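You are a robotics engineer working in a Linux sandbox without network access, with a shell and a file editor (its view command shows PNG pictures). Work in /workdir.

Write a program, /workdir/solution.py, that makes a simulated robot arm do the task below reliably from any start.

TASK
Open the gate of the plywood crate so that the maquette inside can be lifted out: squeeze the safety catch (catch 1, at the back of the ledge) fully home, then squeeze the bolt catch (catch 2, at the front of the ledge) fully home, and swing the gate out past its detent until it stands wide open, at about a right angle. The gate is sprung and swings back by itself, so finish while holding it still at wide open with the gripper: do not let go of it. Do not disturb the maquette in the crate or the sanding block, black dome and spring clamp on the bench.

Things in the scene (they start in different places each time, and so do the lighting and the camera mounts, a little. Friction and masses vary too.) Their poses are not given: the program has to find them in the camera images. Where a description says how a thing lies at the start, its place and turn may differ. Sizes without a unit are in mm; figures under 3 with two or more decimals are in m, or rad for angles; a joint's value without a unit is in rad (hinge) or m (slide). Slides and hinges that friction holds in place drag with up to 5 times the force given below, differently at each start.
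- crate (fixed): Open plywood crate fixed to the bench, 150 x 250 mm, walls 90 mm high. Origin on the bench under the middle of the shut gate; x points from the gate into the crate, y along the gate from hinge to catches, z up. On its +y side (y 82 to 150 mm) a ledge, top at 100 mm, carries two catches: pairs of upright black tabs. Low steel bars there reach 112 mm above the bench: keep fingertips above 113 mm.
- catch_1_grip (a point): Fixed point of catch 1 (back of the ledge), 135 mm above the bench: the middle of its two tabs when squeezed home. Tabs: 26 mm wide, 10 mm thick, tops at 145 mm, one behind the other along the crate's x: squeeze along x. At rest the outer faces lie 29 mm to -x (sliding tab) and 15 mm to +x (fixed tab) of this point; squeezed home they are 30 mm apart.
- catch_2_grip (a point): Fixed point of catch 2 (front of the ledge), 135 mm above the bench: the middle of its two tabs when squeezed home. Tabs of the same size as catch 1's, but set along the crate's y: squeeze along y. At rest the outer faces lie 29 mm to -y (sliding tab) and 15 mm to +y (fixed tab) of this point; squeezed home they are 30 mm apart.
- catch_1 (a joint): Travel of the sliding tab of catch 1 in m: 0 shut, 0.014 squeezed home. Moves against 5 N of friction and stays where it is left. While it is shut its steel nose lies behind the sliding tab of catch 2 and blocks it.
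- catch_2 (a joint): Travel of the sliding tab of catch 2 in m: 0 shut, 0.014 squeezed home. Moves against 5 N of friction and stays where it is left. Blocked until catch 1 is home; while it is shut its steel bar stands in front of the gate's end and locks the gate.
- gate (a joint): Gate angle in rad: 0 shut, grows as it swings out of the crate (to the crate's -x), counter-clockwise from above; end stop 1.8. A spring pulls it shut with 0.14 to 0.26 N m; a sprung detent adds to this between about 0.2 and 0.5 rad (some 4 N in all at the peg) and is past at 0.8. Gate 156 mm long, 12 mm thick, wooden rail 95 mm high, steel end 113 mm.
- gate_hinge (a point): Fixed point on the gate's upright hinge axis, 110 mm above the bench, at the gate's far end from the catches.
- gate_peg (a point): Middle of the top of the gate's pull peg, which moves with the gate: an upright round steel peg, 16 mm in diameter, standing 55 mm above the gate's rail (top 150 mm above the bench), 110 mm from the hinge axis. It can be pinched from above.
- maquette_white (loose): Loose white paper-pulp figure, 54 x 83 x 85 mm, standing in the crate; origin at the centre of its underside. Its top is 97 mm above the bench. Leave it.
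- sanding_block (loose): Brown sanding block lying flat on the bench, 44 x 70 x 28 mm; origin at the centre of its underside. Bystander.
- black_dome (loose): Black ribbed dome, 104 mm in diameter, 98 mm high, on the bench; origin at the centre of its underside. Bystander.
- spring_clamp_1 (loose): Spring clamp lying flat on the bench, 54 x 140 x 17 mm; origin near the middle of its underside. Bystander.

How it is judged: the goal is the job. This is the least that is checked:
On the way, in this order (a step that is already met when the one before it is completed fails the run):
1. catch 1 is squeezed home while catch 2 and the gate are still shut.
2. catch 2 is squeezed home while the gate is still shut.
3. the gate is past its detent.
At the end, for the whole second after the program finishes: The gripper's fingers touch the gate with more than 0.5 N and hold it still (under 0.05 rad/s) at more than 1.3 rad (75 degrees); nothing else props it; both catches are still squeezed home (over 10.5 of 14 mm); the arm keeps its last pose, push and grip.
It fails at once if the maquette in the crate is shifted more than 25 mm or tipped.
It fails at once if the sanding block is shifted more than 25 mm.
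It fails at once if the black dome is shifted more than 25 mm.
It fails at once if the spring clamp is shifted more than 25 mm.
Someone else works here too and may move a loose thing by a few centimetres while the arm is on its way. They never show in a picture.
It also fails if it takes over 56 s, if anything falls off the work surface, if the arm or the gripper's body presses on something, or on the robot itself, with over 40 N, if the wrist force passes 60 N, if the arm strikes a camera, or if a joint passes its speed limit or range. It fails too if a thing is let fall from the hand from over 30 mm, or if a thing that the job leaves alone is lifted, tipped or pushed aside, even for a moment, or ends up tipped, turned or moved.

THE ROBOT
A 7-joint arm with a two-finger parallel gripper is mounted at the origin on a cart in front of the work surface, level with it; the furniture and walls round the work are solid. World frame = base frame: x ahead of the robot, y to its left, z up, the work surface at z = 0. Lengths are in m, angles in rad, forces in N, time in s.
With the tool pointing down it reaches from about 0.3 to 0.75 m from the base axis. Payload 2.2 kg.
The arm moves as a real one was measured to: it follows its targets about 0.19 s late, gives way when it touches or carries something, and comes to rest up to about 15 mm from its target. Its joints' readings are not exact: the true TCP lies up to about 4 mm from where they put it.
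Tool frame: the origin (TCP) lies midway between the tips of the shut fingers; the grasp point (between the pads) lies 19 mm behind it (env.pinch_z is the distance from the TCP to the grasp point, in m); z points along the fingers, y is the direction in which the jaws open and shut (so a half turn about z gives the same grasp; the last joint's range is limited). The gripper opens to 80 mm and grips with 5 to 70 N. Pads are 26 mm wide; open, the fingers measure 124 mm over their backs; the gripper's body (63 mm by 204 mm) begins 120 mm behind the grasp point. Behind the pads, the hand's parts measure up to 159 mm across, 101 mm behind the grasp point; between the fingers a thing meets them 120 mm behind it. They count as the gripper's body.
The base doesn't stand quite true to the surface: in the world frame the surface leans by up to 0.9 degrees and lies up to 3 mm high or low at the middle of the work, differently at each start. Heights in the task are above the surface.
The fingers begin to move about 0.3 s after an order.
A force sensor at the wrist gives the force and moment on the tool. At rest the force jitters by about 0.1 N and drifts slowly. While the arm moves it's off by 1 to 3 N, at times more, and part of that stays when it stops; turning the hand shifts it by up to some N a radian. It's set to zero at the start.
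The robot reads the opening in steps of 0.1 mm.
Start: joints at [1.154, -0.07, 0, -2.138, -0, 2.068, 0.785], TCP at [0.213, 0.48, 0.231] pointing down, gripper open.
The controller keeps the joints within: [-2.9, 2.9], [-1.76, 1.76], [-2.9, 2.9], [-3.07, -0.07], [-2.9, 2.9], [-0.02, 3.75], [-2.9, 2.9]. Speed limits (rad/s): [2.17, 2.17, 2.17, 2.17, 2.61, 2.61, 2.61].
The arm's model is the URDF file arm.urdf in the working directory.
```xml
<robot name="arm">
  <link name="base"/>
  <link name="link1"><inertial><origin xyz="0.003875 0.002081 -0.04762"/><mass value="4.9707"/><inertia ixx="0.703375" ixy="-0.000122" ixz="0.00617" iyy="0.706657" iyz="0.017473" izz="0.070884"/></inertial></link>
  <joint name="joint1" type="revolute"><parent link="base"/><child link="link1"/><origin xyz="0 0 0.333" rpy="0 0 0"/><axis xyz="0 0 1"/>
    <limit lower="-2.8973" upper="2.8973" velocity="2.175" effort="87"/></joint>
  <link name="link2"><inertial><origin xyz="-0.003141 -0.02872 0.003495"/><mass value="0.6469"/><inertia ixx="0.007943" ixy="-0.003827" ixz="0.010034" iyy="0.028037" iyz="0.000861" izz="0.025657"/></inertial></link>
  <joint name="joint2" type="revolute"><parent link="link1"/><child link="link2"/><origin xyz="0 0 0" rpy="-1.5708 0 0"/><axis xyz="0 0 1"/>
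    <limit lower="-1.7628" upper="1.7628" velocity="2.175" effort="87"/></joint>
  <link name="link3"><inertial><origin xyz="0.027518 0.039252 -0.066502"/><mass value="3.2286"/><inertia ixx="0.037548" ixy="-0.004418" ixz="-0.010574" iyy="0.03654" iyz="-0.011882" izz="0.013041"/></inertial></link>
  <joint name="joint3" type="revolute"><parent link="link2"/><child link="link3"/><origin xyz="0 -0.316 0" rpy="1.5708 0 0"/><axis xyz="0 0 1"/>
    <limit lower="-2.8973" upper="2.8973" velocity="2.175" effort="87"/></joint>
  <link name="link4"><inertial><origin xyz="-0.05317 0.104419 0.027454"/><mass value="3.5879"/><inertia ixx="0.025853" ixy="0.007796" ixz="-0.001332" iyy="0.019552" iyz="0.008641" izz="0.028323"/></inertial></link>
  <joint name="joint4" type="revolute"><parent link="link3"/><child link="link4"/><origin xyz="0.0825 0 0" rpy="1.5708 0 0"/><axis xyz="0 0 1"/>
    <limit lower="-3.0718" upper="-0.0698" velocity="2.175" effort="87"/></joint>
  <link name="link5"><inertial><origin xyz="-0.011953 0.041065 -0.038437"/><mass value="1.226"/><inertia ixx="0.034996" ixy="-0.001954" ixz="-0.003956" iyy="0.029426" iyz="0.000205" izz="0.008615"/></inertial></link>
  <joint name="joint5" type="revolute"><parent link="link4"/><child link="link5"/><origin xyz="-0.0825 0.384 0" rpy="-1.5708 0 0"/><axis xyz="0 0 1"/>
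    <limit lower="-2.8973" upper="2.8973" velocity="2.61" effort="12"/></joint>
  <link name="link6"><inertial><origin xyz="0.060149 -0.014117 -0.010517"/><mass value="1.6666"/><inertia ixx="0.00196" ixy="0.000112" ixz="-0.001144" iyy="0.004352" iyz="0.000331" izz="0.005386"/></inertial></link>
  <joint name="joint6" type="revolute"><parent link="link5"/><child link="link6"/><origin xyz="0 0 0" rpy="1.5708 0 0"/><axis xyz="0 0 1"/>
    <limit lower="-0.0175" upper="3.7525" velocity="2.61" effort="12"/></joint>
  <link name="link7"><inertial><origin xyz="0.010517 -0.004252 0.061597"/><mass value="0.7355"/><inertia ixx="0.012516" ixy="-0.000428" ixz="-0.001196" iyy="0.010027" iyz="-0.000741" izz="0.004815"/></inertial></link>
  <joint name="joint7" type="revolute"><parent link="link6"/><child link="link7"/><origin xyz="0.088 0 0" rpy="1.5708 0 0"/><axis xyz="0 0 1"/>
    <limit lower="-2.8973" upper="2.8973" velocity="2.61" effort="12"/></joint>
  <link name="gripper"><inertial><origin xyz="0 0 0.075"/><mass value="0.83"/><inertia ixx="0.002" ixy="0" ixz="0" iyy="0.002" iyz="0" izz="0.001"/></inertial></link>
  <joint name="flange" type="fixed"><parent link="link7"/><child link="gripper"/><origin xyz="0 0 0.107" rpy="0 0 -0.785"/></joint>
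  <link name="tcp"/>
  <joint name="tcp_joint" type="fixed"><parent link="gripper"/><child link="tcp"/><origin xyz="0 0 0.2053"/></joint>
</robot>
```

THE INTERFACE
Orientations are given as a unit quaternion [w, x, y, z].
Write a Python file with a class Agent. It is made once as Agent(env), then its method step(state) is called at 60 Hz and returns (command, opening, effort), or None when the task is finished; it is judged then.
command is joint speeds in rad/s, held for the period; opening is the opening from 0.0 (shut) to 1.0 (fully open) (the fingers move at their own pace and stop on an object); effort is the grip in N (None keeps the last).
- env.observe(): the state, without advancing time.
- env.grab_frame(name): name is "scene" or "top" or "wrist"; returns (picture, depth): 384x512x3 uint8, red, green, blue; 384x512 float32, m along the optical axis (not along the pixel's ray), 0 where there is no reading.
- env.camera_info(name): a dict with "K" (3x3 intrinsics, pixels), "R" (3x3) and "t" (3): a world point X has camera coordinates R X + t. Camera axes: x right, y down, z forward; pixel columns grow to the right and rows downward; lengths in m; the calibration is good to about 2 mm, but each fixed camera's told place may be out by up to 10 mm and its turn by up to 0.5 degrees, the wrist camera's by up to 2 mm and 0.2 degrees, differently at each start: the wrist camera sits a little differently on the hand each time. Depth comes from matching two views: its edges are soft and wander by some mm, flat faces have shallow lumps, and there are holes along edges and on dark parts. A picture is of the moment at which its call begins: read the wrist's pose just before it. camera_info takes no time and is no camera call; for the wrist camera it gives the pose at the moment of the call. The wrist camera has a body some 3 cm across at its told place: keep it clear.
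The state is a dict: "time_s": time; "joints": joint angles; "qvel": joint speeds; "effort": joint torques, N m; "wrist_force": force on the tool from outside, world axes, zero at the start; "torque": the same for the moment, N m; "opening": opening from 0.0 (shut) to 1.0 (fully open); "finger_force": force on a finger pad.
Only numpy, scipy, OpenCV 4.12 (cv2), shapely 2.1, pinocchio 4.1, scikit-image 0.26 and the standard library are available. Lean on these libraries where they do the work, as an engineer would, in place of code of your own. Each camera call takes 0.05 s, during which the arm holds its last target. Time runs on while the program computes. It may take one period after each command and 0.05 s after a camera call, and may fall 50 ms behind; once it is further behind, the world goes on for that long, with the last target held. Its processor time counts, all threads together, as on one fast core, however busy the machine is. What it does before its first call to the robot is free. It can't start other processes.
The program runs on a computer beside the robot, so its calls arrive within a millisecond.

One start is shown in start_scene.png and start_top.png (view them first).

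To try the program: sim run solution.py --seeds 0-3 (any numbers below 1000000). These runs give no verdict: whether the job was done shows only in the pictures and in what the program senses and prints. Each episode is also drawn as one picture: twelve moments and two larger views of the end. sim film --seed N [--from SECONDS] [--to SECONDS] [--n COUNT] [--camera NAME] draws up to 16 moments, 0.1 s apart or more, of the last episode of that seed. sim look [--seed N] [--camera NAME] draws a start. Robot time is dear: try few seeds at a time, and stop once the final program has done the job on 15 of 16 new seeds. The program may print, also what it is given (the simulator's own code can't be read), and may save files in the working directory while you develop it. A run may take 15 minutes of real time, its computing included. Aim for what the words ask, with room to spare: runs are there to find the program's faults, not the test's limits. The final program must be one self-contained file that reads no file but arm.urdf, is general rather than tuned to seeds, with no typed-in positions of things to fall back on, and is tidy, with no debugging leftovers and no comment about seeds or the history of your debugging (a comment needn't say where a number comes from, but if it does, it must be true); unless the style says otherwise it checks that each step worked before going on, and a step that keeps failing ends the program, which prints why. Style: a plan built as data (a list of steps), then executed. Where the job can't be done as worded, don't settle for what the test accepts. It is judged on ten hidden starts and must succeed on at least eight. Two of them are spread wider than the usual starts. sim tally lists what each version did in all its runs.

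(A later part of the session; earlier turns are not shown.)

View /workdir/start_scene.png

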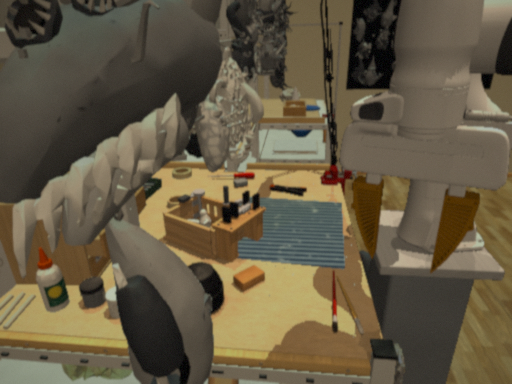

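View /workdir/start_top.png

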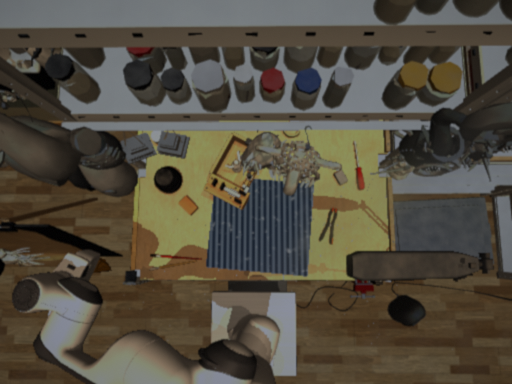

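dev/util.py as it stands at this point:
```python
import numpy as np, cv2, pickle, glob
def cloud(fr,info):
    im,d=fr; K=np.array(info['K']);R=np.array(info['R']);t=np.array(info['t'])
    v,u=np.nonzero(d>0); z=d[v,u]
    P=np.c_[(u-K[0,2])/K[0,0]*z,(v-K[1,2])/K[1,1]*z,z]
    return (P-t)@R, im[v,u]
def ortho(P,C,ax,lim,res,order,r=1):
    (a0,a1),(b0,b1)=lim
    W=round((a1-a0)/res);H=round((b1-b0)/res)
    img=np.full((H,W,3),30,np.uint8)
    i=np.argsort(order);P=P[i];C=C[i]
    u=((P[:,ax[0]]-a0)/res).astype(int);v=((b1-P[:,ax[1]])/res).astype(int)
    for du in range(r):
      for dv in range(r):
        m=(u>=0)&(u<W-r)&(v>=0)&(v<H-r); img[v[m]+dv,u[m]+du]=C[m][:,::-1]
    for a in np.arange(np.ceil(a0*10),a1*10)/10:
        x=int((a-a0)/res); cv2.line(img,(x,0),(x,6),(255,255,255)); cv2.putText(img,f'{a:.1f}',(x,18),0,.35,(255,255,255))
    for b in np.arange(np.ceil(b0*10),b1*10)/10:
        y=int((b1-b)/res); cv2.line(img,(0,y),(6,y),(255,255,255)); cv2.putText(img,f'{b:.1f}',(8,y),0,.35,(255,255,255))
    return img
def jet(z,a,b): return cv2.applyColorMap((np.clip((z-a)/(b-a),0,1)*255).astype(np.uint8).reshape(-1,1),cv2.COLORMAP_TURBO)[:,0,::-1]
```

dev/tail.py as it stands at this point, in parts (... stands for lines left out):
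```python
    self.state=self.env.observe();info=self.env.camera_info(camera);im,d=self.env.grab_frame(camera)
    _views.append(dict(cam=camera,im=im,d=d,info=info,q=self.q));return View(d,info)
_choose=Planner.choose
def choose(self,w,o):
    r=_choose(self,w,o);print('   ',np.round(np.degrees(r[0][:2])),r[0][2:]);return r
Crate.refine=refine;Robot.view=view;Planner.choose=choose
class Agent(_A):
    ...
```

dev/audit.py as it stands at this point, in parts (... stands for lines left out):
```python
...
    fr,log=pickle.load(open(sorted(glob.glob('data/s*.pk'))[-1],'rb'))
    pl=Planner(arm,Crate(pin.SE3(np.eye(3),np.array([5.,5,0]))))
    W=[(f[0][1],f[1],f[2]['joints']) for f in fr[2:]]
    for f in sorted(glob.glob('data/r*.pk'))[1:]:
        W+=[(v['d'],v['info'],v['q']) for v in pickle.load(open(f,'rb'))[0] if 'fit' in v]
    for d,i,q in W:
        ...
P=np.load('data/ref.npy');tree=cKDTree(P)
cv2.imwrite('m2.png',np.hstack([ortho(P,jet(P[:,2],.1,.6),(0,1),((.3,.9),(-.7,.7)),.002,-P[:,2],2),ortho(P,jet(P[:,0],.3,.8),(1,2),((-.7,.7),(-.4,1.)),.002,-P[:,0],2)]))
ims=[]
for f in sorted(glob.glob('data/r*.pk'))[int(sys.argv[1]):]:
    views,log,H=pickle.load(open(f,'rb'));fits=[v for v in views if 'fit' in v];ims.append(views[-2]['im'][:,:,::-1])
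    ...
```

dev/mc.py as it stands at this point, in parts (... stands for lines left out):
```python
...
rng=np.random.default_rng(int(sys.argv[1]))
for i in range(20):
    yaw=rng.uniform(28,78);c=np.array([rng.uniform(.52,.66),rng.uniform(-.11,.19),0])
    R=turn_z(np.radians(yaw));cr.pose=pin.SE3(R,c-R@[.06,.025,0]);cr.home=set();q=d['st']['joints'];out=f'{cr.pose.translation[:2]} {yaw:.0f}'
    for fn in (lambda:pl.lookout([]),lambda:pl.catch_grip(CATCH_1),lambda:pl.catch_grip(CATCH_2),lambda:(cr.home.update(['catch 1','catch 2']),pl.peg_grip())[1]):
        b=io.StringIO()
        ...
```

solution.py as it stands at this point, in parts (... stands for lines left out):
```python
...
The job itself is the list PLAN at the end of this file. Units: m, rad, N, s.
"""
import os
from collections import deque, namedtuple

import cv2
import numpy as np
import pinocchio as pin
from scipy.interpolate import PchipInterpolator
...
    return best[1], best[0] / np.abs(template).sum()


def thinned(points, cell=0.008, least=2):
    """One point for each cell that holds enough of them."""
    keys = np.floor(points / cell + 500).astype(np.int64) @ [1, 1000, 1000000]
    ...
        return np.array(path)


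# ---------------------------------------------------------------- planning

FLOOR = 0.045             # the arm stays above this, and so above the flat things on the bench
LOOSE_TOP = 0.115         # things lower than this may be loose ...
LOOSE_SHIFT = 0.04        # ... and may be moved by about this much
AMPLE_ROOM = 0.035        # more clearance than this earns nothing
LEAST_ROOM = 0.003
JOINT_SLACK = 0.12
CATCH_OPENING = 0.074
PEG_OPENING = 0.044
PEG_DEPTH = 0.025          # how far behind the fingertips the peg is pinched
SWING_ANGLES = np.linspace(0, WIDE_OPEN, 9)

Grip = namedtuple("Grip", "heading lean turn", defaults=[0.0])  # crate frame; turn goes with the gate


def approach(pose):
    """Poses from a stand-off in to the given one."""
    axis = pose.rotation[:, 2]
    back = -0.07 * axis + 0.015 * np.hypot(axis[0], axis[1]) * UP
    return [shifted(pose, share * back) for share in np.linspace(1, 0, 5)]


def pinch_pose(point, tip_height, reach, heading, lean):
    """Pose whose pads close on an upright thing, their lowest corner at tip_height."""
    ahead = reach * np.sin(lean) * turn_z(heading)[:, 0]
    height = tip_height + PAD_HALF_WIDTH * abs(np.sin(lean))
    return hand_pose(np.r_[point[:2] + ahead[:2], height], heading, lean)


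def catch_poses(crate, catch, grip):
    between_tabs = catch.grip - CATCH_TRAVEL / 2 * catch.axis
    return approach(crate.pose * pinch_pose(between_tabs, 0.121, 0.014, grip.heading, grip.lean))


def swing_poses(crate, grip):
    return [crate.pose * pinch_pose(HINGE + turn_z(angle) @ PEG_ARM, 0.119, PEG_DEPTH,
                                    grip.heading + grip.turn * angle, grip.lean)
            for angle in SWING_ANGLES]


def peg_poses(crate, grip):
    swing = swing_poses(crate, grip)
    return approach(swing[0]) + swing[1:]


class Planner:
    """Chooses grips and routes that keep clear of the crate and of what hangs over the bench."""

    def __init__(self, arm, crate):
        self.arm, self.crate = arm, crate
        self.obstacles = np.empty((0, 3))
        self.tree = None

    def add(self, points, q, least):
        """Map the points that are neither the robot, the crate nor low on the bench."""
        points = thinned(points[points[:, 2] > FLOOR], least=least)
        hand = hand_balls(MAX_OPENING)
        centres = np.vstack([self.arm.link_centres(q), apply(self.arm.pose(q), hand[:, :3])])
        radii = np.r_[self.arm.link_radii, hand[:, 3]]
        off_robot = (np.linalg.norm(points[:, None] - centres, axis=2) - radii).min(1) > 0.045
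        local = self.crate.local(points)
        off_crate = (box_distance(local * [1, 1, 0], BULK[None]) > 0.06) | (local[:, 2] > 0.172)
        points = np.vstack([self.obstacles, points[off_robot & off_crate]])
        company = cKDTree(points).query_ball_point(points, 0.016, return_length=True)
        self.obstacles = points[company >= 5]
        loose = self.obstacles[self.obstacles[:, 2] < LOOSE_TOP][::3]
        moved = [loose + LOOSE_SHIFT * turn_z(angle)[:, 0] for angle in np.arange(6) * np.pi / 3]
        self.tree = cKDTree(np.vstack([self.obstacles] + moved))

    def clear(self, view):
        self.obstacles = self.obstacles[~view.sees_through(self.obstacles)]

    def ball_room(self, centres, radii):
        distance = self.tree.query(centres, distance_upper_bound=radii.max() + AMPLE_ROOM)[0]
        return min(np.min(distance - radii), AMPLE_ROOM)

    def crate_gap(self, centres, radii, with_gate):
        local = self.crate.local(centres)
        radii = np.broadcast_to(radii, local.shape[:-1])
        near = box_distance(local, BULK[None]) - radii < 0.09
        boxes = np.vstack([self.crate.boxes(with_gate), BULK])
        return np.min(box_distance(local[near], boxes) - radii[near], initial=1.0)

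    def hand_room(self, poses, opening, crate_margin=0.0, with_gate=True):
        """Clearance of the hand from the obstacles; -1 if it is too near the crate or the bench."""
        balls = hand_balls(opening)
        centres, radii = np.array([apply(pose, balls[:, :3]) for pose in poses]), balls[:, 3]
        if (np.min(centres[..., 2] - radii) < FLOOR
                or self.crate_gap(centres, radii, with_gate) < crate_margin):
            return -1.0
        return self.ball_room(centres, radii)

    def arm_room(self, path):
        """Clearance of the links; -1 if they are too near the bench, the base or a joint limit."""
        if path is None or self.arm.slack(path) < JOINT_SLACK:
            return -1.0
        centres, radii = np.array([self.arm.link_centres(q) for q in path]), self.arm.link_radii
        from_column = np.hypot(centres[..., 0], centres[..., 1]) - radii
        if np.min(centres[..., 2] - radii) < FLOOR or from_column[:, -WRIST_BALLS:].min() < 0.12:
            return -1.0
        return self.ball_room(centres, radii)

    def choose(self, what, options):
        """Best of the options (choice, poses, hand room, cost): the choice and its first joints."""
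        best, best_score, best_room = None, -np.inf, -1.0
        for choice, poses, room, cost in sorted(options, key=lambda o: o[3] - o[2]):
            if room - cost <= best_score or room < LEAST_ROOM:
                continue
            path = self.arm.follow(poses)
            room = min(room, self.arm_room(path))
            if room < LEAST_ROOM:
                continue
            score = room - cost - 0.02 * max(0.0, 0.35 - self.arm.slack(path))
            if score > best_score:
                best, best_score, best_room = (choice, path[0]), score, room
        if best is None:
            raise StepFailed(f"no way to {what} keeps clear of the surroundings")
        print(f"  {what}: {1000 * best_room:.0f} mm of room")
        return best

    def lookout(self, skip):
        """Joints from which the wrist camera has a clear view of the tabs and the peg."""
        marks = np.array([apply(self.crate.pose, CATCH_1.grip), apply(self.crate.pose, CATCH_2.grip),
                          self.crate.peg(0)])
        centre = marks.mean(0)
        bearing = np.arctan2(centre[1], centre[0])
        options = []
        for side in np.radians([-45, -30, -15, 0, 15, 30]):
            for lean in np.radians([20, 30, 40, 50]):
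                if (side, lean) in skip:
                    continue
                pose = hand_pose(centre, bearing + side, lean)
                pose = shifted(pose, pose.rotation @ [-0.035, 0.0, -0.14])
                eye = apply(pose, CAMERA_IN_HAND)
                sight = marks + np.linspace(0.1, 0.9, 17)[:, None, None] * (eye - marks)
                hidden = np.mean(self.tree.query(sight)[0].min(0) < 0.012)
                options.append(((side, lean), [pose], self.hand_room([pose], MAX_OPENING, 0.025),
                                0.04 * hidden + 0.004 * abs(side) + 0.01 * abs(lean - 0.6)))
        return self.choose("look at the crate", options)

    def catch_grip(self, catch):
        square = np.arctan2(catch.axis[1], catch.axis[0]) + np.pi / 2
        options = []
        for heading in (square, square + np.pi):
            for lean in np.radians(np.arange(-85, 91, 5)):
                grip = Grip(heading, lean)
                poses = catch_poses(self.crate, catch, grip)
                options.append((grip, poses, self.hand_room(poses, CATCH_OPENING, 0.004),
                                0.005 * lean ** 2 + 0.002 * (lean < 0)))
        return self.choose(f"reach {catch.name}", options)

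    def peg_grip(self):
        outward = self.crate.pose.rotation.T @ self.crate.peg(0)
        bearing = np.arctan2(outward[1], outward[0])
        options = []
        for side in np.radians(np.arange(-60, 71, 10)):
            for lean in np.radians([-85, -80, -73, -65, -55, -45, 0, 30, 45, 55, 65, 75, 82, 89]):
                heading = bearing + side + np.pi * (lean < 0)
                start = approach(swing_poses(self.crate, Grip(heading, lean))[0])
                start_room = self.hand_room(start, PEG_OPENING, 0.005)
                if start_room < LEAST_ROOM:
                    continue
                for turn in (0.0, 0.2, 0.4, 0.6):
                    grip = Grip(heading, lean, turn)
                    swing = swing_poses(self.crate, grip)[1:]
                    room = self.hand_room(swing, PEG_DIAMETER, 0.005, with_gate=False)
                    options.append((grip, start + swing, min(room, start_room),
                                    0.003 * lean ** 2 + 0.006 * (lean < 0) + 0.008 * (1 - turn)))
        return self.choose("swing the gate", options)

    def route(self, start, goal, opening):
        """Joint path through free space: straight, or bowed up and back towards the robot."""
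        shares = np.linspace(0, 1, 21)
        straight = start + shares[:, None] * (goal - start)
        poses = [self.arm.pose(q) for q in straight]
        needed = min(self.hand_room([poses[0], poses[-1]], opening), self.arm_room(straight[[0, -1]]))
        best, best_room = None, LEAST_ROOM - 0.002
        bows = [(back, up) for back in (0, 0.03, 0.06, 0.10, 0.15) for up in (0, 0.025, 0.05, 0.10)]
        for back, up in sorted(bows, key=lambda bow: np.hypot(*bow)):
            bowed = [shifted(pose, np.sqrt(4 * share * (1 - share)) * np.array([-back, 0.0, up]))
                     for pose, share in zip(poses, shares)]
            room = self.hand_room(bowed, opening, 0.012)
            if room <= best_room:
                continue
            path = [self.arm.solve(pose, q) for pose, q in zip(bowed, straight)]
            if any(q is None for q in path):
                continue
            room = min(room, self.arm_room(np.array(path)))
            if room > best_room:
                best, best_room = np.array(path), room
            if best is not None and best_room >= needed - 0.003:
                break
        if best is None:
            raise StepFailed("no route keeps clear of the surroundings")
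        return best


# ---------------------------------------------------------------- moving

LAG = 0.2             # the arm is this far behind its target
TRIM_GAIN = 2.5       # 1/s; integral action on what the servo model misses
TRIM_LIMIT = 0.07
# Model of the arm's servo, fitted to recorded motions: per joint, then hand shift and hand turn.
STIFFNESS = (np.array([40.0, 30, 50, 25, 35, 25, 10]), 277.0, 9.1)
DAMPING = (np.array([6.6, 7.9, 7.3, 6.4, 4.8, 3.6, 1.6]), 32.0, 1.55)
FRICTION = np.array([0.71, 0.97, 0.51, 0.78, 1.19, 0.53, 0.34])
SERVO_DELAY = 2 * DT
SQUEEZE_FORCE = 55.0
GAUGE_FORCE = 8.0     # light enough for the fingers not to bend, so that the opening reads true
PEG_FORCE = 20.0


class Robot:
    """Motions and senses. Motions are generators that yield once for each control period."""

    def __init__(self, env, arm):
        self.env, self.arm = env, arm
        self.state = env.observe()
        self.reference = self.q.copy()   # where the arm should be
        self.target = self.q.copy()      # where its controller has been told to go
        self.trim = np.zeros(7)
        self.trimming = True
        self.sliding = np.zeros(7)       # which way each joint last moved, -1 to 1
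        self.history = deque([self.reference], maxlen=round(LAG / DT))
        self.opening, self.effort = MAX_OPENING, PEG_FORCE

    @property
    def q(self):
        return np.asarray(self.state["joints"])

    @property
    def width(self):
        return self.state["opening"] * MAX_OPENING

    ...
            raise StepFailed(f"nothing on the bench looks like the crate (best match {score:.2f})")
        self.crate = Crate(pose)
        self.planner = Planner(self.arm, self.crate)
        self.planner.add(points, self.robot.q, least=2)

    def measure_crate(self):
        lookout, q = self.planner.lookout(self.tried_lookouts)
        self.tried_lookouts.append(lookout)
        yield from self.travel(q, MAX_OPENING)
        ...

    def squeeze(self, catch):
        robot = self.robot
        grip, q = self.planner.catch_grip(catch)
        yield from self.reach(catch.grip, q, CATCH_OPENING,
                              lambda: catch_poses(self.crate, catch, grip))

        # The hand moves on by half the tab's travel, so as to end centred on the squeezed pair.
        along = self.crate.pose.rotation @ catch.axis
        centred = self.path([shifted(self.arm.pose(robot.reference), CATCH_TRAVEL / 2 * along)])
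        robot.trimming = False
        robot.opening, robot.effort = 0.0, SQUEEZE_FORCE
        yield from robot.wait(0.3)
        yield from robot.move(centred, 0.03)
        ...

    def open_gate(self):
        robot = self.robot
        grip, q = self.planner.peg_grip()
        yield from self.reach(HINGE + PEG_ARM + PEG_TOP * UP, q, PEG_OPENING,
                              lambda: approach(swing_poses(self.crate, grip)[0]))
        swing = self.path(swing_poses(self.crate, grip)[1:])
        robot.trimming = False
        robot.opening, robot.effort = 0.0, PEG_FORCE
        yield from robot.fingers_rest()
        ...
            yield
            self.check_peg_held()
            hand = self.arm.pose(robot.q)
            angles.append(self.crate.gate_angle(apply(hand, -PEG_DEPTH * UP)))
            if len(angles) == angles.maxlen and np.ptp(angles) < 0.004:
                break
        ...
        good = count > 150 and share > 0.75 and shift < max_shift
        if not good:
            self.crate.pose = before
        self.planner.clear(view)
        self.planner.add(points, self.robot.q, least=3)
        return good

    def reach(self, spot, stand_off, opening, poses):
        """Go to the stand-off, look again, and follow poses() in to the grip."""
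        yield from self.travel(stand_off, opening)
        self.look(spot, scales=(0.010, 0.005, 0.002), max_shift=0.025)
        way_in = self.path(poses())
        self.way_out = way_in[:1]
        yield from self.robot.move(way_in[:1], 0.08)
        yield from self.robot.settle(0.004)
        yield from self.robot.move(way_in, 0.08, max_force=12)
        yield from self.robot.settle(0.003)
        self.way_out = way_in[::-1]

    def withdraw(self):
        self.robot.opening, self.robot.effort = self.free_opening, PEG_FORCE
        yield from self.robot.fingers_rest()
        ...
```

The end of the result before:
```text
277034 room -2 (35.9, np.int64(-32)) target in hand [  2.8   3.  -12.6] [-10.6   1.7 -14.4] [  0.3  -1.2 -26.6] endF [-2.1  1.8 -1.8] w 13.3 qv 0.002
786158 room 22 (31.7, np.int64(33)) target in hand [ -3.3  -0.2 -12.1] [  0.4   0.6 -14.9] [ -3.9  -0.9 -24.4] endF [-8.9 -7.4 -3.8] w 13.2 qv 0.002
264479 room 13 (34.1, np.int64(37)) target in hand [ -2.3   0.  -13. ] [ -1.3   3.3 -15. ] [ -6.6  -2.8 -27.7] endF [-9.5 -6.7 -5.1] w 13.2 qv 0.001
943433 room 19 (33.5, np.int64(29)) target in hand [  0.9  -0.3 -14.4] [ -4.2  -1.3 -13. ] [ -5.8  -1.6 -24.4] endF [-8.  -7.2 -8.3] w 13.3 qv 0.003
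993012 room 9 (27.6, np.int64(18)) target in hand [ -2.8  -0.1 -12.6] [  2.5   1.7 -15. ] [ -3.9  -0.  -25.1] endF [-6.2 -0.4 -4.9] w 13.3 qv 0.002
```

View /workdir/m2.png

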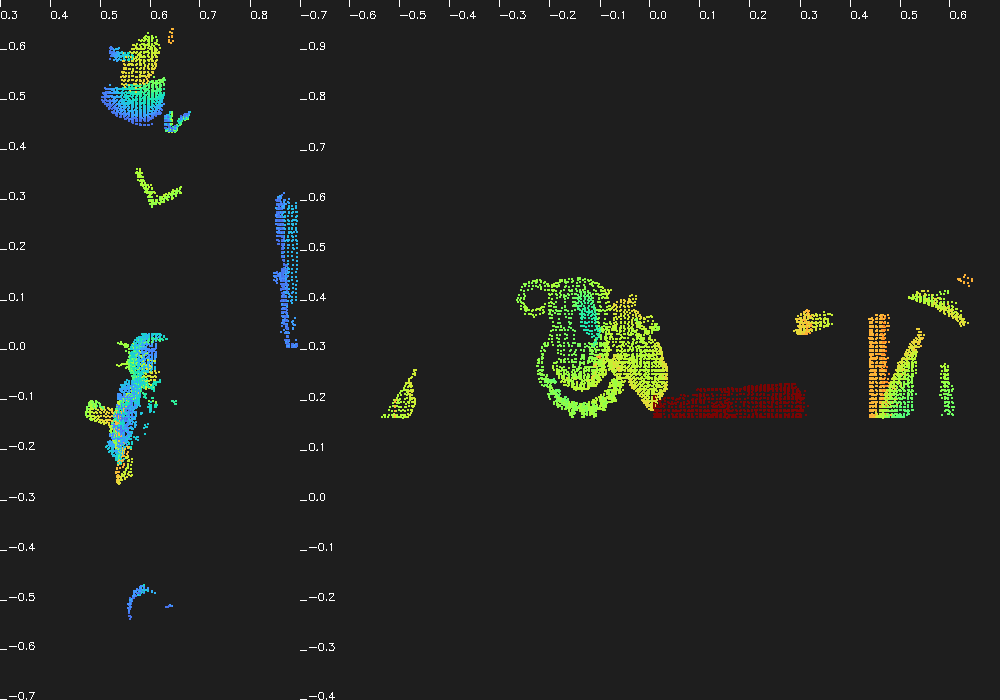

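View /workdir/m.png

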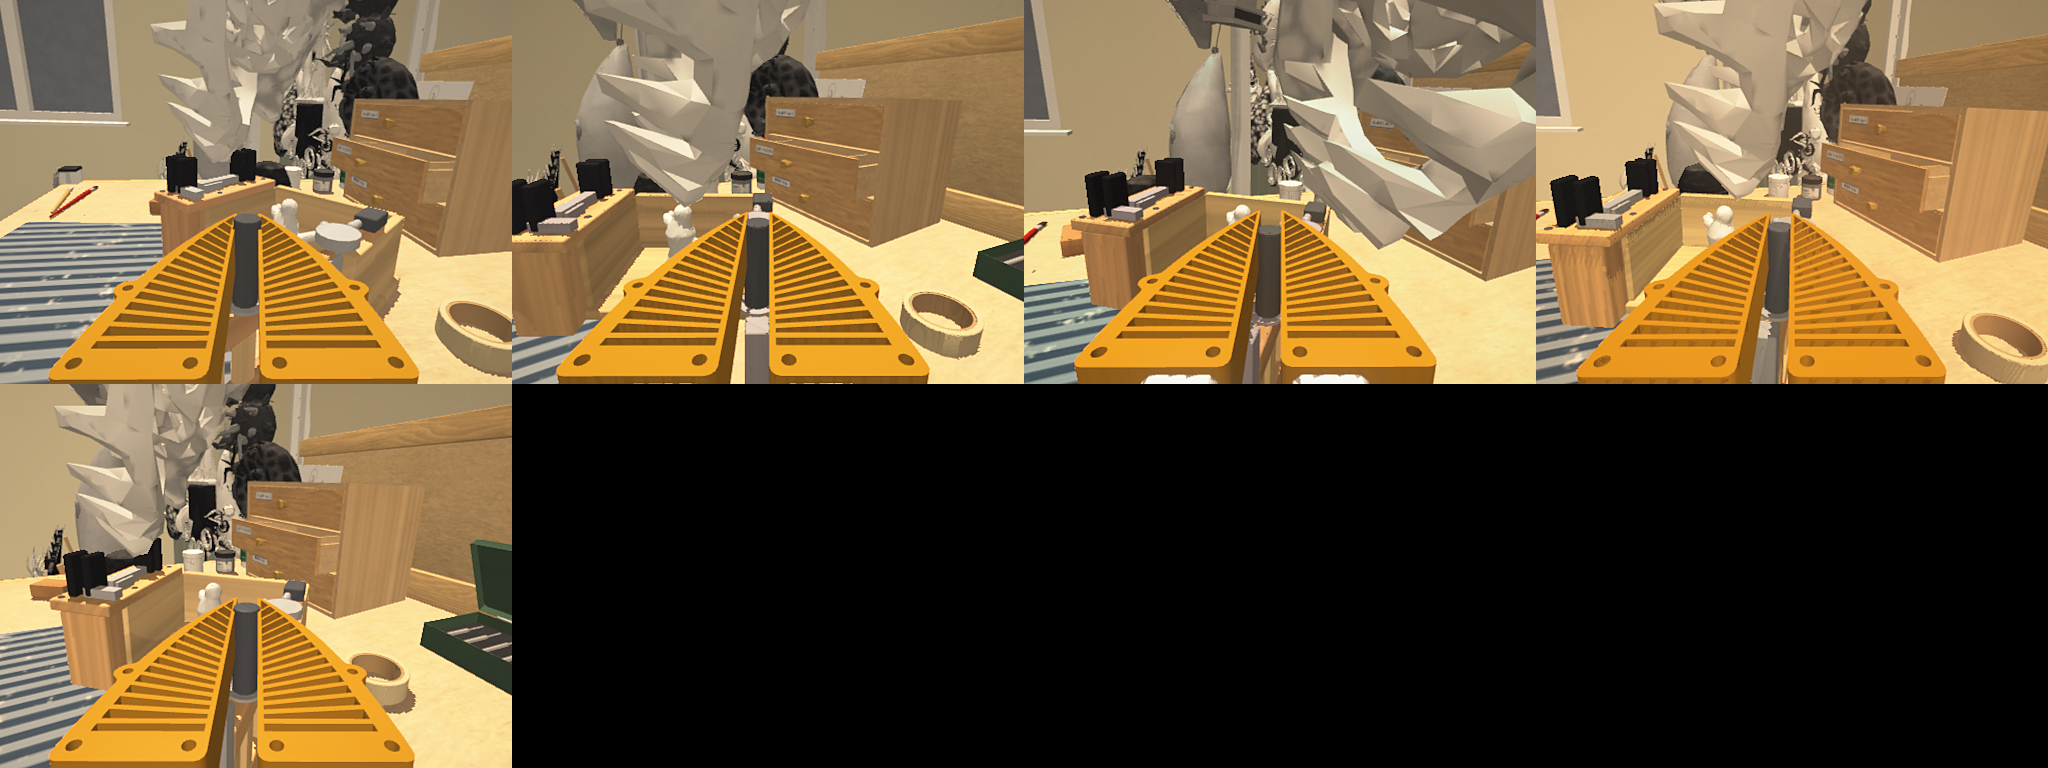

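```bash
cd /workdir; python - <<'E'
s=open('solution.py').read()
def rep(a,b):
    global s
    assert s.count(a)==1,a
    s=s.replace(a,b)
a=s.index('# ---------------------------------------------------------------- planning');b=s.index('# ---------------------------------------------------------------- moving')
s=s[:a]+'''# ---------------------------------------------------------------- planning

FLAT_TOP = 0.030      # things flatter than this are not mapped: the arm stays above them
LOOSE_TOP = 0.115     # mapped things lower than this may be loose ...
LOOSE_SHIFT = 0.04    # ... and may be moved by about this much
AMPLE_ROOM = 0.035    # more clearance than this earns nothing
LEAST_ROOM = 0.002
LINK_MARGIN = 0.015   # the links pass things that only the less exact fixed cameras have seen
FINGER_MARGIN = 0.004  # from the crate, on the way in to a grip
ROUTE_MARGIN = 0.012   # from the crate, elsewhere
JOINT_SLACK = 0.12
BLOCKED = -1.0

# Heading and lean of the hand in the crate's frame (a negative lean puts the camera underneath),
# and the share of the gate's angle by which the hand turns with it.
Grip = namedtuple("Grip", "heading lean turn", defaults=[0.0])


def pinch_pose(point, tip_height, depth, heading, lean):
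    """Pose whose pads close on an upright thing, their lowest corner at tip_height."""
    ahead = depth * np.sin(lean) * turn_z(heading)[:, 0]
    height = tip_height + PAD_HALF_WIDTH * abs(np.sin(lean))
    return hand_pose(np.r_[point[:2] + ahead[:2], height], heading, lean)


def approach(pose):
    """Poses from a stand-off in to the given one."""
    axis = pose.rotation[:, 2]
    back = -0.07 * axis + 0.03 * abs(axis[2]) * np.hypot(axis[0], axis[1]) * UP
    return [shifted(pose, share * back) for share in np.linspace(1, 0, 5)]


class CatchPinch:
    """The ways to take a catch's tabs between the fingers."""

    opening = 0.074

    def __init__(self, catch):
        self.catch, self.name, self.spot = catch, catch.name, catch.grip

    def grips(self, crate):
        square = np.arctan2(self.catch.axis[1], self.catch.axis[0]) + np.pi / 2
        return [Grip(heading, lean) for heading in (square, square + np.pi)
                for lean in np.radians(np.arange(-90, 91, 5))]

    def cost(self, grip):
        return 0.005 * grip.lean ** 2 + 0.002 * (grip.lean < 0)

    def way_in(self, crate, grip):
        between_tabs = self.spot - CATCH_TRAVEL / 2 * self.catch.axis
        return approach(crate.pose * pinch_pose(between_tabs, 0.121, 0.014, grip.heading, grip.lean))

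    def onward(self, crate, grip):
        return []


class PegPinch:
    """The ways to take the peg between the fingers and swing the gate by it."""

    name, opening, spot = "the peg", 0.044, HINGE + PEG_ARM + PEG_TOP * UP
    depth = 0.023  # how far behind the fingertips the peg is held

    def grips(self, crate):
        outward = crate.pose.rotation.T @ crate.peg(0)
        bearing = np.arctan2(outward[1], outward[0])
        return [Grip(bearing + side + np.pi * (lean < 0), lean, turn)
                for side in np.radians(np.arange(-60, 71, 7.5))
                for lean in np.radians([-89, -80, -65, -55, -45, 0, 30, 45, 55, 65, 78, 89])
                for turn in (-0.2, 0.0, 0.2, 0.4, 0.6)]

    def cost(self, grip):
        return 0.003 * grip.lean ** 2 + 0.005 * (grip.lean < 0) + 0.008 * (1 - grip.turn)

    def pose(self, crate, grip, angle):
        return crate.pose * pinch_pose(HINGE + turn_z(angle) @ PEG_ARM, 0.121, self.depth,
                                       grip.heading + grip.turn * angle, grip.lean)

    def way_in(self, crate, grip):
        return approach(self.pose(crate, grip, 0.0))

    def onward(self, crate, grip):
        return [self.pose(crate, grip, angle) for angle in np.linspace(0, WIDE_OPEN, 9)[1:]]


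class Planner:
    """Chooses grips and routes that keep clear of the crate and of what hangs over the bench.

    Room is the least distance from the robot to the mapped obstacles, up to AMPLE_ROOM.
    """

    def __init__(self, arm, crate):
        self.arm, self.crate = arm, crate
        self.obstacles = np.empty((0, 3))
        self.tree = None

    def add(self, points, q, opening, error):
        """Map the points that are not the crate, flat things, or (within error) the robot."""
        points = thinned(points[points[:, 2] > FLAT_TOP + 0.015])
        hand = hand_balls(opening)
        centres = np.vstack([self.arm.link_centres(q), apply(self.arm.pose(q), hand[:, :3])])
        radii = np.r_[self.arm.link_radii, hand[:, 3]]
        off_robot = (np.linalg.norm(points[:, None] - centres, axis=2) - radii).min(1) > error
        local = self.crate.local(points)
        beside_crate = box_distance(local * [1, 1, 0], BULK[None]) > 0.06
        points = points[off_robot & (beside_crate | (local[:, 2] > PEG_TOP + 0.022))]
        points = np.vstack([self.obstacles, points])
        company = cKDTree(points).query_ball_point(points, 0.016, return_length=True)
        self.obstacles = points[company >= 5]
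        loose = self.obstacles[self.obstacles[:, 2] < LOOSE_TOP][::3]
        moved = [loose + LOOSE_SHIFT * turn_z(angle)[:, 0] for angle in np.arange(6) * np.pi / 3]
        self.tree = cKDTree(np.vstack([self.obstacles] + moved))

    def forget(self, view):
        """Drop the obstacles that the view shows not to be there."""
        self.obstacles = self.obstacles[~view.sees_through(self.obstacles)]

    def ball_room(self, centres, radii):
        distance = self.tree.query(centres, distance_upper_bound=radii.max() + AMPLE_ROOM)[0]
        return min(np.min(np.minimum(distance, centres[..., 2] - FLAT_TOP) - radii), AMPLE_ROOM)

    def hand_room(self, poses, opening, margin, with_gate=True):
        """Room of the hand; BLOCKED if it comes within the margin of the crate."""
        balls = hand_balls(opening)
        centres, radii = np.array([apply(pose, balls[:, :3]) for pose in poses]), balls[:, 3]
        local = self.crate.local(centres)
        reach = np.broadcast_to(radii, local.shape[:-1]) + margin
        low = local[..., 2] - reach < PEG_TOP
        boxes = np.vstack([self.crate.boxes(with_gate), BULK])
        if np.any(box_distance(local[low], boxes) < reach[low]):
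            return BLOCKED
        return self.ball_room(centres, radii)

    def arm_room(self, path):
        """Room of the links; BLOCKED if they are too near the base or a joint limit."""
        if path is None or self.arm.slack(path) < JOINT_SLACK:
            return BLOCKED
        centres, radii = np.array([self.arm.link_centres(q) for q in path]), self.arm.link_radii
        from_column = np.hypot(centres[..., 0], centres[..., 1]) - radii
        if from_column[:, -WRIST_BALLS:].min() < 0.12:
            return BLOCKED
        return self.ball_room(centres, radii + LINK_MARGIN)

    def entry_room(self, pinch, grip):
        poses = pinch.way_in(self.crate, grip)
        return self.hand_room(poses, pinch.opening, np.where(np.arange(len(poses)), FINGER_MARGIN,
                                                             ROUTE_MARGIN + 0.003)[:, None])

    def grip_room(self, pinch, grip, near=None):
        """Room of the whole robot in a grip, and the joint path through it."""
        onward = pinch.onward(self.crate, grip)
        room = self.entry_room(pinch, grip)
        if onward:
            room = min(room, self.hand_room(onward, PEG_DIAMETER, FINGER_MARGIN, with_gate=False))
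        if room < LEAST_ROOM:
            return room, None
        path = self.arm.follow(pinch.way_in(self.crate, grip) + onward, near)
        return min(room, self.arm_room(path)), path

    def choose(self, what, options, assess):
        """Best of the options (choice, most room it can have, cost): choice, first joints, room."""
        best, best_score = None, -np.inf
        for choice, bound, cost in sorted(options, key=lambda option: option[2] - option[1]):
            if bound - cost <= best_score or bound < LEAST_ROOM:
                continue
            room, path = assess(choice)
            if room < LEAST_ROOM:
                continue
            score = room - cost - 0.02 * max(0.0, 0.35 - self.arm.slack(path))
            if score > best_score:
                best, best_score = (choice, path[0], room), score
        if best is None:
            raise StepFailed(f"no way to {what} keeps clear of the surroundings")
        return best

    def best_grip(self, pinch):
        bound = cache(lambda heading, lean: self.entry_room(pinch, Grip(heading, lean)))
        options = [(grip, bound(grip.heading, grip.lean), pinch.cost(grip))
                   for grip in pinch.grips(self.crate)]
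        return self.choose(f"grip {pinch.name}", options, lambda grip: self.grip_room(pinch, grip))

    def best_lookout(self, tried):
        """A place from which the wrist camera has a clear view of the tabs and the peg."""
        marks = apply(self.crate.pose, np.array([CATCH_1.grip, CATCH_2.grip, PegPinch.spot]))
        centre = marks.mean(0)
        bearing = np.arctan2(centre[1], centre[0])
        poses, options = {}, []
        for side, lean in product(np.radians([-45, -30, -15, 0, 15, 30]), np.radians([20, 30, 40, 50])):
            if (side, lean) in tried:
                continue
            pose = hand_pose(centre, bearing + side, lean)
            pose = poses[side, lean] = shifted(pose, pose.rotation @ [-0.035, 0.0, -0.14])
            sight = marks + np.linspace(0.1, 0.9, 17)[:, None, None] * (apply(pose, CAMERA_IN_HAND) - marks)
            hidden = np.mean(self.tree.query(sight)[0].min(0) < 0.012)
            options.append(((side, lean), AMPLE_ROOM,
                            0.04 * hidden + 0.004 * abs(side) + 0.01 * abs(lean - 0.6)))

        def assess(choice):
            path = self.arm.follow([poses[choice]])
            return min(self.hand_room([poses[choice]], MAX_OPENING, 0.025), self.arm_room(path)), path

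        return self.choose("look at the crate", options, assess)

    def route(self, start, goal, opening):
        """Joint path through free space: straight, or bowed up and back towards the robot."""
        shares = np.linspace(0, 1, 31)
        straight = start + shares[:, None] * (goal - start)
        poses = [self.arm.pose(q) for q in straight]
        # Near its ends a route cannot be freer than the places it joins.
        margins = ROUTE_MARGIN * np.minimum(1, 6 * np.minimum(shares, 1 - shares))[:, None]
        at_ends = min(self.hand_room([poses[0], poses[-1]], opening, 0.0),
                      self.arm_room(straight[[0, -1]]))
        best, best_room = None, min(LEAST_ROOM, at_ends - 0.002)
        bows = product((0, 0.03, 0.06, 0.10, 0.15), (0, 0.025, 0.05, 0.10))
        for back, up in sorted(bows, key=lambda bow: np.hypot(*bow)):
            bowed = [shifted(pose, np.sin(np.pi * share) * np.array([-back, 0.0, up]))
                     for pose, share in zip(poses, shares)]
            room = self.hand_room(bowed, opening, margins)
            if room <= max(best_room, BLOCKED):
                continue
            path = [self.arm.solve(pose, q) for pose, q in zip(bowed, straight)]
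            if any(q is None for q in path):
                continue
            room = min(room, self.arm_room(np.array(path)))
            if room > max(best_room, BLOCKED):
                best, best_room = np.array(path), room
                if best_room >= at_ends - 0.003:
                    break
        if best is None:
            raise StepFailed("no route keeps clear of the surroundings")
        return best


'''+s[b:]
rep("from collections import deque, namedtuple\n","from collections import deque, namedtuple\nfrom functools import cache\nfrom itertools import product\n")
rep("def thinned(points, cell=0.008, least=2):","def thinned(points, cell=0.008, least=2):")
rep("self.planner.add(points, self.robot.q, least=2)","self.planner.add(points, self.robot.q, self.robot.width, error=0.045)")
rep("self.planner.add(points, self.robot.q, least=3)","self.planner.add(points, self.robot.q, self.robot.width, error=0.018)")
rep("self.planner.clear(view)","self.planner.forget(view)")
rep("lookout, q = self.planner.lookout(","lookout, q, _ = self.planner.best_lookout(")
rep('''        grip, q = self.planner.catch_grip(catch)
        yield from self.reach(catch.grip, q, CATCH_OPENING,
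                              lambda: catch_poses(self.crate, catch, grip))
''','''        yield from self.reach(CatchPinch(catch))
''')
a=s.index("        grip, q = self.planner.peg_grip()");b=s.index("        robot.trimming = False\n        robot.opening, robot.effort = 0.0, PEG_FORCE")
s=s[:a]+'''        swing = self.path((yield from self.reach(PegPinch())))
'''+s[b:]
rep("-PEG_DEPTH * UP","-PegPinch.depth * UP")
a=s.index("    def reach(self");b=s.index("        self.way_out = way_in[:1]")
s=s[:a]+'''    def reach(self, pinch):
        """Bring the open fingers round a thing; returns the poses that follow once it is gripped."""
        for _ in range(2):
            grip, stand_off, expected = self.planner.best_grip(pinch)
            yield from self.travel(stand_off, pinch.opening)
            self.look(pinch.spot, scales=(0.010, 0.005, 0.002), max_shift=0.025)
            room, _ = self.planner.grip_room(pinch, grip, self.robot.reference)
            if room >= max(LEAST_ROOM, min(expected - 0.006, 0.018)):
                break
        print(f"  hand leaning {abs(np.degrees(grip.lean)):.0f} degrees, {1000 * room:.0f} mm of room")
        if room < 0:
            raise StepFailed(f"seen from close by, the way to {pinch.name} is not clear")
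        way_in = self.path(pinch.way_in(self.crate, grip))
'''+s[b:]
rep('''        self.way_out = way_in[::-1]
''','''        self.way_out = way_in[::-1]
        return pinch.onward(self.crate, grip)
''')
open('solution.py','w').write(s)
s=open('dev/tail.py').read()
rep("def choose(self,w,o):\n    r=_choose(self,w,o);print('   ',np.round(np.degrees(r[0][:2])),r[0][2:]);","def choose(self,w,o,a):\n    r=_choose(self,w,o,a);print('   ',np.round(np.degrees(r[0][:2])),r[0][2:],round(r[2]*1e3));")
open('dev/tail.py','w').write(s)
s=open('dev/audit.py').read()
rep("],q,3)","],q,.08,.045)")
open('dev/audit.py','w').write(s)
E
cat > dev/mc.py <<'E'
import sys,time;sys.path.insert(0,'.')
from util import *
from solution import *
np.set_printoptions(precision=2,suppress=True,linewidth=170)
arm=Arm()
views,log,H=pickle.load(open(sorted(glob.glob('data/r*.pk'))[[2,4,5][int(sys.argv[1])%3]],'rb'))
cl=[levelled(within_reach(View(v['d'],v['info']).points(.04))) for v in views[:2]]
pose,sc=match_crate(np.vstack(cl));cr=Crate(pose);pl=Planner(arm,cr);q0=views[0]['q']
pl.add(np.vstack(cl),q0,.08,.045)
for v,w in zip(views[2:6],(.08,.074,.074,.044)):
    V=View(v['d'],v['info']);pl.forget(V);n=len(pl.obstacles);pl.add(within_reach(V.points(.04)),v['q'],w,.018)
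    print('own room',pl.hand_room([arm.pose(v['q'])],w,0))
rng=np.random.default_rng(int(sys.argv[1]))
for i in range(25):
    yaw=rng.uniform(28,78);c=np.array([rng.uniform(.55,.66),rng.uniform(-.11,.19),0])
    R=turn_z(np.radians(yaw));cr.pose=pin.SE3(R,c-R@[.06,.025,0]);cr.home=set();q=q0;out=f'{cr.pose.translation[:2]} {yaw:.0f}';t=time.process_time()
    for fn,w in ((lambda:pl.best_lookout([]),.08),(lambda:pl.best_grip(CatchPinch(CATCH_1)),.074),(lambda:pl.best_grip(CatchPinch(CATCH_2)),.074),(lambda:(cr.home.update(['catch 1','catch 2']),pl.best_grip(PegPinch()))[1],.044)):
        try:
            g,q1,r=fn()
            out+=f" | {r*1e3:.0f} L{np.degrees(g[1]):.0f} {g[2:]}"
            p=pl.route(q,q1,w);q=q1;out+=f" r{1e3*min(pl.arm_room(p),pl.hand_room([arm.pose(x) for x in p],w,0)):.0f}"
        except StepFailed as e: out+=' | FAIL '+str(e)[:14]
    print(out,round(time.process_time()-t,1))
E
for i in 0 1 2; do OMP_NUM_THREADS=1 python dev/mc.py $i > /tmp/mc$i & done; wait; cat /tmp/mc[012] | sed 's/(0.0,)//g'
```

```text
own room 0.035
own room 0.035
own room 0.035
own room 0.035
[ 0.57 -0.16] 60 | 35 L20 () r35 | 35 L30  r35 | 32 L65  r34 | 16 L65  r19 0.5
[0.6  0.11] 29 | 35 L30 () r35 | FAIL no way to grip | 35 L25  r35 | 35 L-45 (0.2,) r34 1.1
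[ 0.62 -0.01] 58 | 35 L30 () r35 | 35 L30  r35 | 12 L90  r32 | FAIL no way to grip 1.0
[ 0.65 -0.17] 75 | 35 L40 () r35 | FAIL no way to grip | 35 L-80  r22 | 14 L-80 (-0.2,) r27 0.5
[0.56 0.04] 71 | 35 L20 () r35 | 35 L5  r35 | 35 L-15  r35 | 15 L89 (-0.2,) | FAIL no route keeps 1.1
[ 0.61 -0.  ] 37 | 35 L30 () r35 | 35 L-60  r35 | 35 L75  r35 | 16 L89 (0.6,) r35 0.9
[ 0.57 -0.16] 43 | 35 L50 () r35 | 34 L-75  r35 | 30 L80  r35 | 18 L78  r26 0.5
[0.59 0.03] 34 | 35 L20 () r35 | 35 L-55  r35 | 34 L35  r35 | 19 L89  r35 1.7
[0.58 0.12] 59 | 35 L20 () r35 | 34 L25  r35 | 35 L5  r35 | 25 L-65 (0.2,) r35 1.5
[0.64 0.02] 77 | 35 L30 () r35 | 35 L15  r35 | FAIL no way to grip | FAIL no way to grip 0.7
[ 0.59 -0.13] 62 | 35 L20 () r35 | 35 L35  r35 | 25 L80  r30 | 17 L89  r23 0.4
[ 0.6  -0.08] 64 | 35 L30 () r35 | 35 L35  r35 | 24 L90  r34 | 16 L89  r15 0.5
[0.63 0.11] 52 | 35 L30 () r35 | 28 L-40  r28 | 33 L85  r28 | 13 L-65  r35 1.5
[ 0.59 -0.07] 46 | 35 L20 () r35 | 35 L-35  r35 | 35 L80  r35 | 16 L89 (0.4,) r26 0.7
[ 0.58 -0.06] 58 | 35 L20 () r35 | 35 L25  r35 | 35 L85  r35 | 16 L89 (0.4,) r35 1.1
[0.58 0.01] 73 | 35 L20 () r35 | 35 L5  r35 | 9 L-20  r26 | 6 L89 (0.2,) | FAIL no route keeps 1.1
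[0.6  0.07] 32 | 35 L30 () r35 | 24 L-55  r23 | 35 L35  r24 | 35 L-65 (0.2,) r35 1.4
[ 0.62 -0.15] 40 | 35 L40 () r35 | 35 L-70  r33 | 17 L90  r15 | 15 L89 (0.2,) r16 0.4
[ 0.54 -0.03] 45 | 35 L20 () r35 | 35 L25  r35 | 35 L45  r35 | 25 L55 (0.4,) r35 2.2
[ 0.58 -0.16] 68 | 35 L20 () r35 | 35 L30  r35 | 33 L70  r35 | 18 L78 (-0.2,) r34 0.4
[ 0.55 -0.14] 48 | 35 L20 () r35 | 35 L-25  r35 | 35 L45  r35 | 17 L65 (0.6,) r29 0.5
[0.57 0.03] 57 | 35 L20 () r35 | 35 L15  r35 | 35 L60  r35 | 16 L89 (0.4,) r35 1.1
[ 0.62 -0.06] 38 | 35 L40 () r33 | 35 L-60  r35 | 34 L90  r35 | 15 L89 (0.4,) r27 0.5
[0.58 0.11] 33 | 35 L30 () r35 | 25 L-50  r27 | 35 L20  r27 | 35 L-45 (0.4,) r35 1.1
[ 0.64 -0.02] 50 | 34 L50 () r29 | 35 L-50  r35 | 13 L90  r32 | FAIL no way to grip 0.9
own room 0.035
own room 0.035
own room 0.035
own room 0.035
[ 0.64 -0.13] 54 | 35 L40 () r34 | 35 L-60  r34 | 17 L90  r19 | 17 L89 (0.4,) r15 0.5
[ 0.59 -0.05] 75 | 35 L20 () r35 | 35 L25  r35 | 17 L90  r35 | 9 L89  r17 0.8
[ 0.6  -0.01] 69 | 35 L20 () r35 | 35 L15  r35 | 14 L90  r33 | FAIL no way to grip 1.0
[0.59 0.  ] 29 | 35 L20 () r35 | 29 L-65  r35 | 35 L45  r35 | 16 L89 (0.6,) r35 1.6
[ 0.61 -0.08] 44 | 35 L30 () r35 | 35 L-45  r35 | 34 L90  r34 | 17 L89 (0.4,) r19 0.3
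[ 0.55 -0.05] 51 | 35 L20 () r35 | 35 L25  r35 | 35 L45  r35 | 18 L45 (0.4,) r35 1.9
[0.55 0.06] 38 | 35 L20 () r35 | 35 L-45  r33 | 35 L10  r33 | 35 L-45 (0.4,) r35 1.2
[0.58 0.13] 42 | 35 L20 () r35 | 29 L-40  r35 | 35 L15  r34 | 35 L-45 (0.4,) r35 1.0
[ 0.64 -0.01] 76 | 35 L40 () r29 | 35 L25  r35 | FAIL no way to grip | FAIL no way to grip 0.8
[0.54 0.12] 42 | 35 L20 () r35 | 30 L-35  r33 | 35 L0  r35 | 35 L30 (0.4,) r35 0.4
[0.55 0.01] 54 | 35 L20 () r35 | 35 L15  r35 | 35 L15  r35 | 17 L89 (0.4,) r31 1.7
[0.62 0.1 ] 67 | 35 L20 () r35 | 35 L25  r35 | 25 L5  r25 | 3 L-65 (0.2,) r25 1.0
[ 0.57 -0.02] 30 | 35 L20 () r35 | 35 L-60  r35 | 35 L45  r35 | 23 L89 (0.4,) r35 1.9
[0.58 0.09] 31 | 35 L30 () r35 | 33 L-55  r35 | 35 L20  r35 | 35 L-45 (0.4,) r35 1.0
[0.57 0.08] 58 | 35 L20 () r35 | 35 L20  r35 | 35 L30  r35 | 29 L-65  r35 1.4
[0.59 0.05] 53 | 35 L20 () r35 | 35 L30  r35 | 32 L55  r32 | 19 L89 (-0.2,) r32 1.1
[0.61 0.04] 35 | 35 L30 () r35 | 35 L-60  r35 | 35 L45  r35 | 20 L89  r35 1.3
[0.57 0.07] 67 | 35 L20 () r35 | 35 L10  r35 | 35 L-10  r35 | 18 L89 (-0.2,) r35 1.1
[0.53 0.09] 38 | 35 L20 () r35 | 35 L-40  r35 | 35 L0  r35 | 35 L30 (0.4,) r35 0.6
[ 0.65 -0.03] 71 | 34 L40 () r20 | 35 L35  r34 | FAIL no way to grip | FAIL no way to grip 0.6
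[0.52 0.03] 42 | 35 L20 () r35 | 35 L20  r35 | 35 L5  r35 | 35 L-45 (0.4,) r35 1.3
[ 0.64 -0.09] 64 | 35 L30 () r35 | 35 L-35  r33 | 17 L90  r19 | 16 L89  r14 0.4
[0.59 0.07] 39 | 35 L20 () r35 | 35 L-50  r34 | 35 L30  r32 | 35 L89 (-0.2,) r35 1.7
[ 0.58 -0.03] 76 | 35 L20 () r35 | 35 L20  r35 | 18 L90  r35 | 11 L89  r33 1.0
[0.6 0. ] 73 | 35 L20 () r35 | 35 L10  r35 | 5 L-25  r12 | FAIL no way to grip 0.9
own room 0.035
own room 0.035
own room 0.035
own room 0.022411657189261722
[0.55 0.08] 41 | 35 L20 () r35 | 25 L-40  r33 | 35 L5  r33 | 35 L-45 (0.4,) r35 1.3
[0.58 0.06] 33 | 35 L20 () r35 | 31 L-55  r35 | 35 L30  r33 | 33 L-45 (0.2,) r35 1.7
[ 0.52 -0.08] 37 | 35 L20 () r35 | 35 L-25  r35 | 35 L35  r35 | 35 L55 (0.6,) r35 0.8
[ 0.6  -0.13] 61 | 35 L20 () r33 | 35 L-35  r34 | 22 L90  r29 | 17 L89  r16 0.5
[ 0.6  -0.05] 50 | 35 L20 () r35 | 35 L30  r35 | 31 L90  r31 | 16 L89 (0.4,) r31 0.6
[0.65 0.03] 60 | 35 L30 () r35 | 27 L35  r35 | 8 L90  r14 | FAIL no way to grip 0.9
[ 0.55 -0.07] 48 | 35 L20 () r35 | 35 L30  r35 | 35 L45  r35 | 24 L55 (0.2,) r35 1.8
[0.63 0.06] 54 | 35 L30 () r35 | 26 L-45  r35 | 35 L90  r35 | 12 L89 (-0.2,) r35 1.1
[ 0.63 -0.03] 44 | 35 L40 () r35 | 35 L-55  r35 | 29 L90  r35 | 14 L89 (0.4,) r35 0.6
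[ 0.56 -0.14] 63 | 35 L20 () r35 | 35 L25  r35 | 35 L60  r34 | 18 L89 (0.2,) r18 0.4
[0.62 0.04] 38 | 35 L30 () r35 | 35 L-60  r35 | 35 L55  r35 | 17 L89 (0.2,) r35 1.3
[ 0.62 -0.05] 70 | 35 L20 () r35 | 35 L35  r35 | 8 L90  r23 | FAIL no way to grip 0.6
[0.6  0.09] 54 | 35 L20 () r35 | 29 L-35  r34 | 35 L60  r35 | 27 L-65 (0.2,) r35 1.4
[0.63 0.01] 50 | 35 L30 () r35 | 33 L-45  r33 | 30 L90  r34 | 15 L89  r35 0.8
[0.61 0.03] 69 | 35 L20 () r35 | 26 L10  r35 | 14 L-15  r22 | FAIL no way to grip 1.0
[ 0.58 -0.11] 45 | 35 L30 () r35 | 35 L-35  r35 | 34 L75  r35 | 17 L89 (0.4,) r21 0.4
[0.52 0.05] 33 | 35 L20 () r35 | 27 L-40  r29 | 35 L0  r30 | 35 L45  r35 1.5
[0.63 0.08] 51 | 35 L30 () r35 | 29 L-45  r29 | 35 L90  r29 | 12 L-65 (0.2,) r35 1.4
[0.63 0.01] 47 | 35 L30 () r35 | 35 L-55  r35 | 29 L90  r35 | 10 L89 (0.2,) r35 0.8
[ 0.59 -0.12] 66 | 35 L20 () r35 | 35 L-30  r35 | 28 L90  r33 | 17 L89  r17 0.4
[0.54 0.02] 37 | 35 L20 () r35 | 31 L-40  r35 | 35 L20  r35 | 35 L-45 (0.4,) r35 1.2
[0.52 0.09] 34 | 35 L20 () r35 | 26 L-40  r34 | 35 L0  r33 | 35 L30 (0.6,) r35 0.6
[ 0.56 -0.02] 33 | 35 L20 () r35 | 35 L-55  r34 | 30 L20  r29 | 22 L89 (0.4,) r26 2.2
[0.6  0.11] 59 | 35 L20 () r35 | 26 L25  r31 | 35 L5  r31 | 20 L-65 (0.2,) r35 1.6
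[0.61 0.01] 66 | 35 L20 () r35 | 32 L25  r35 | 12 L90  r33 | FAIL no way to grip 1.0
```

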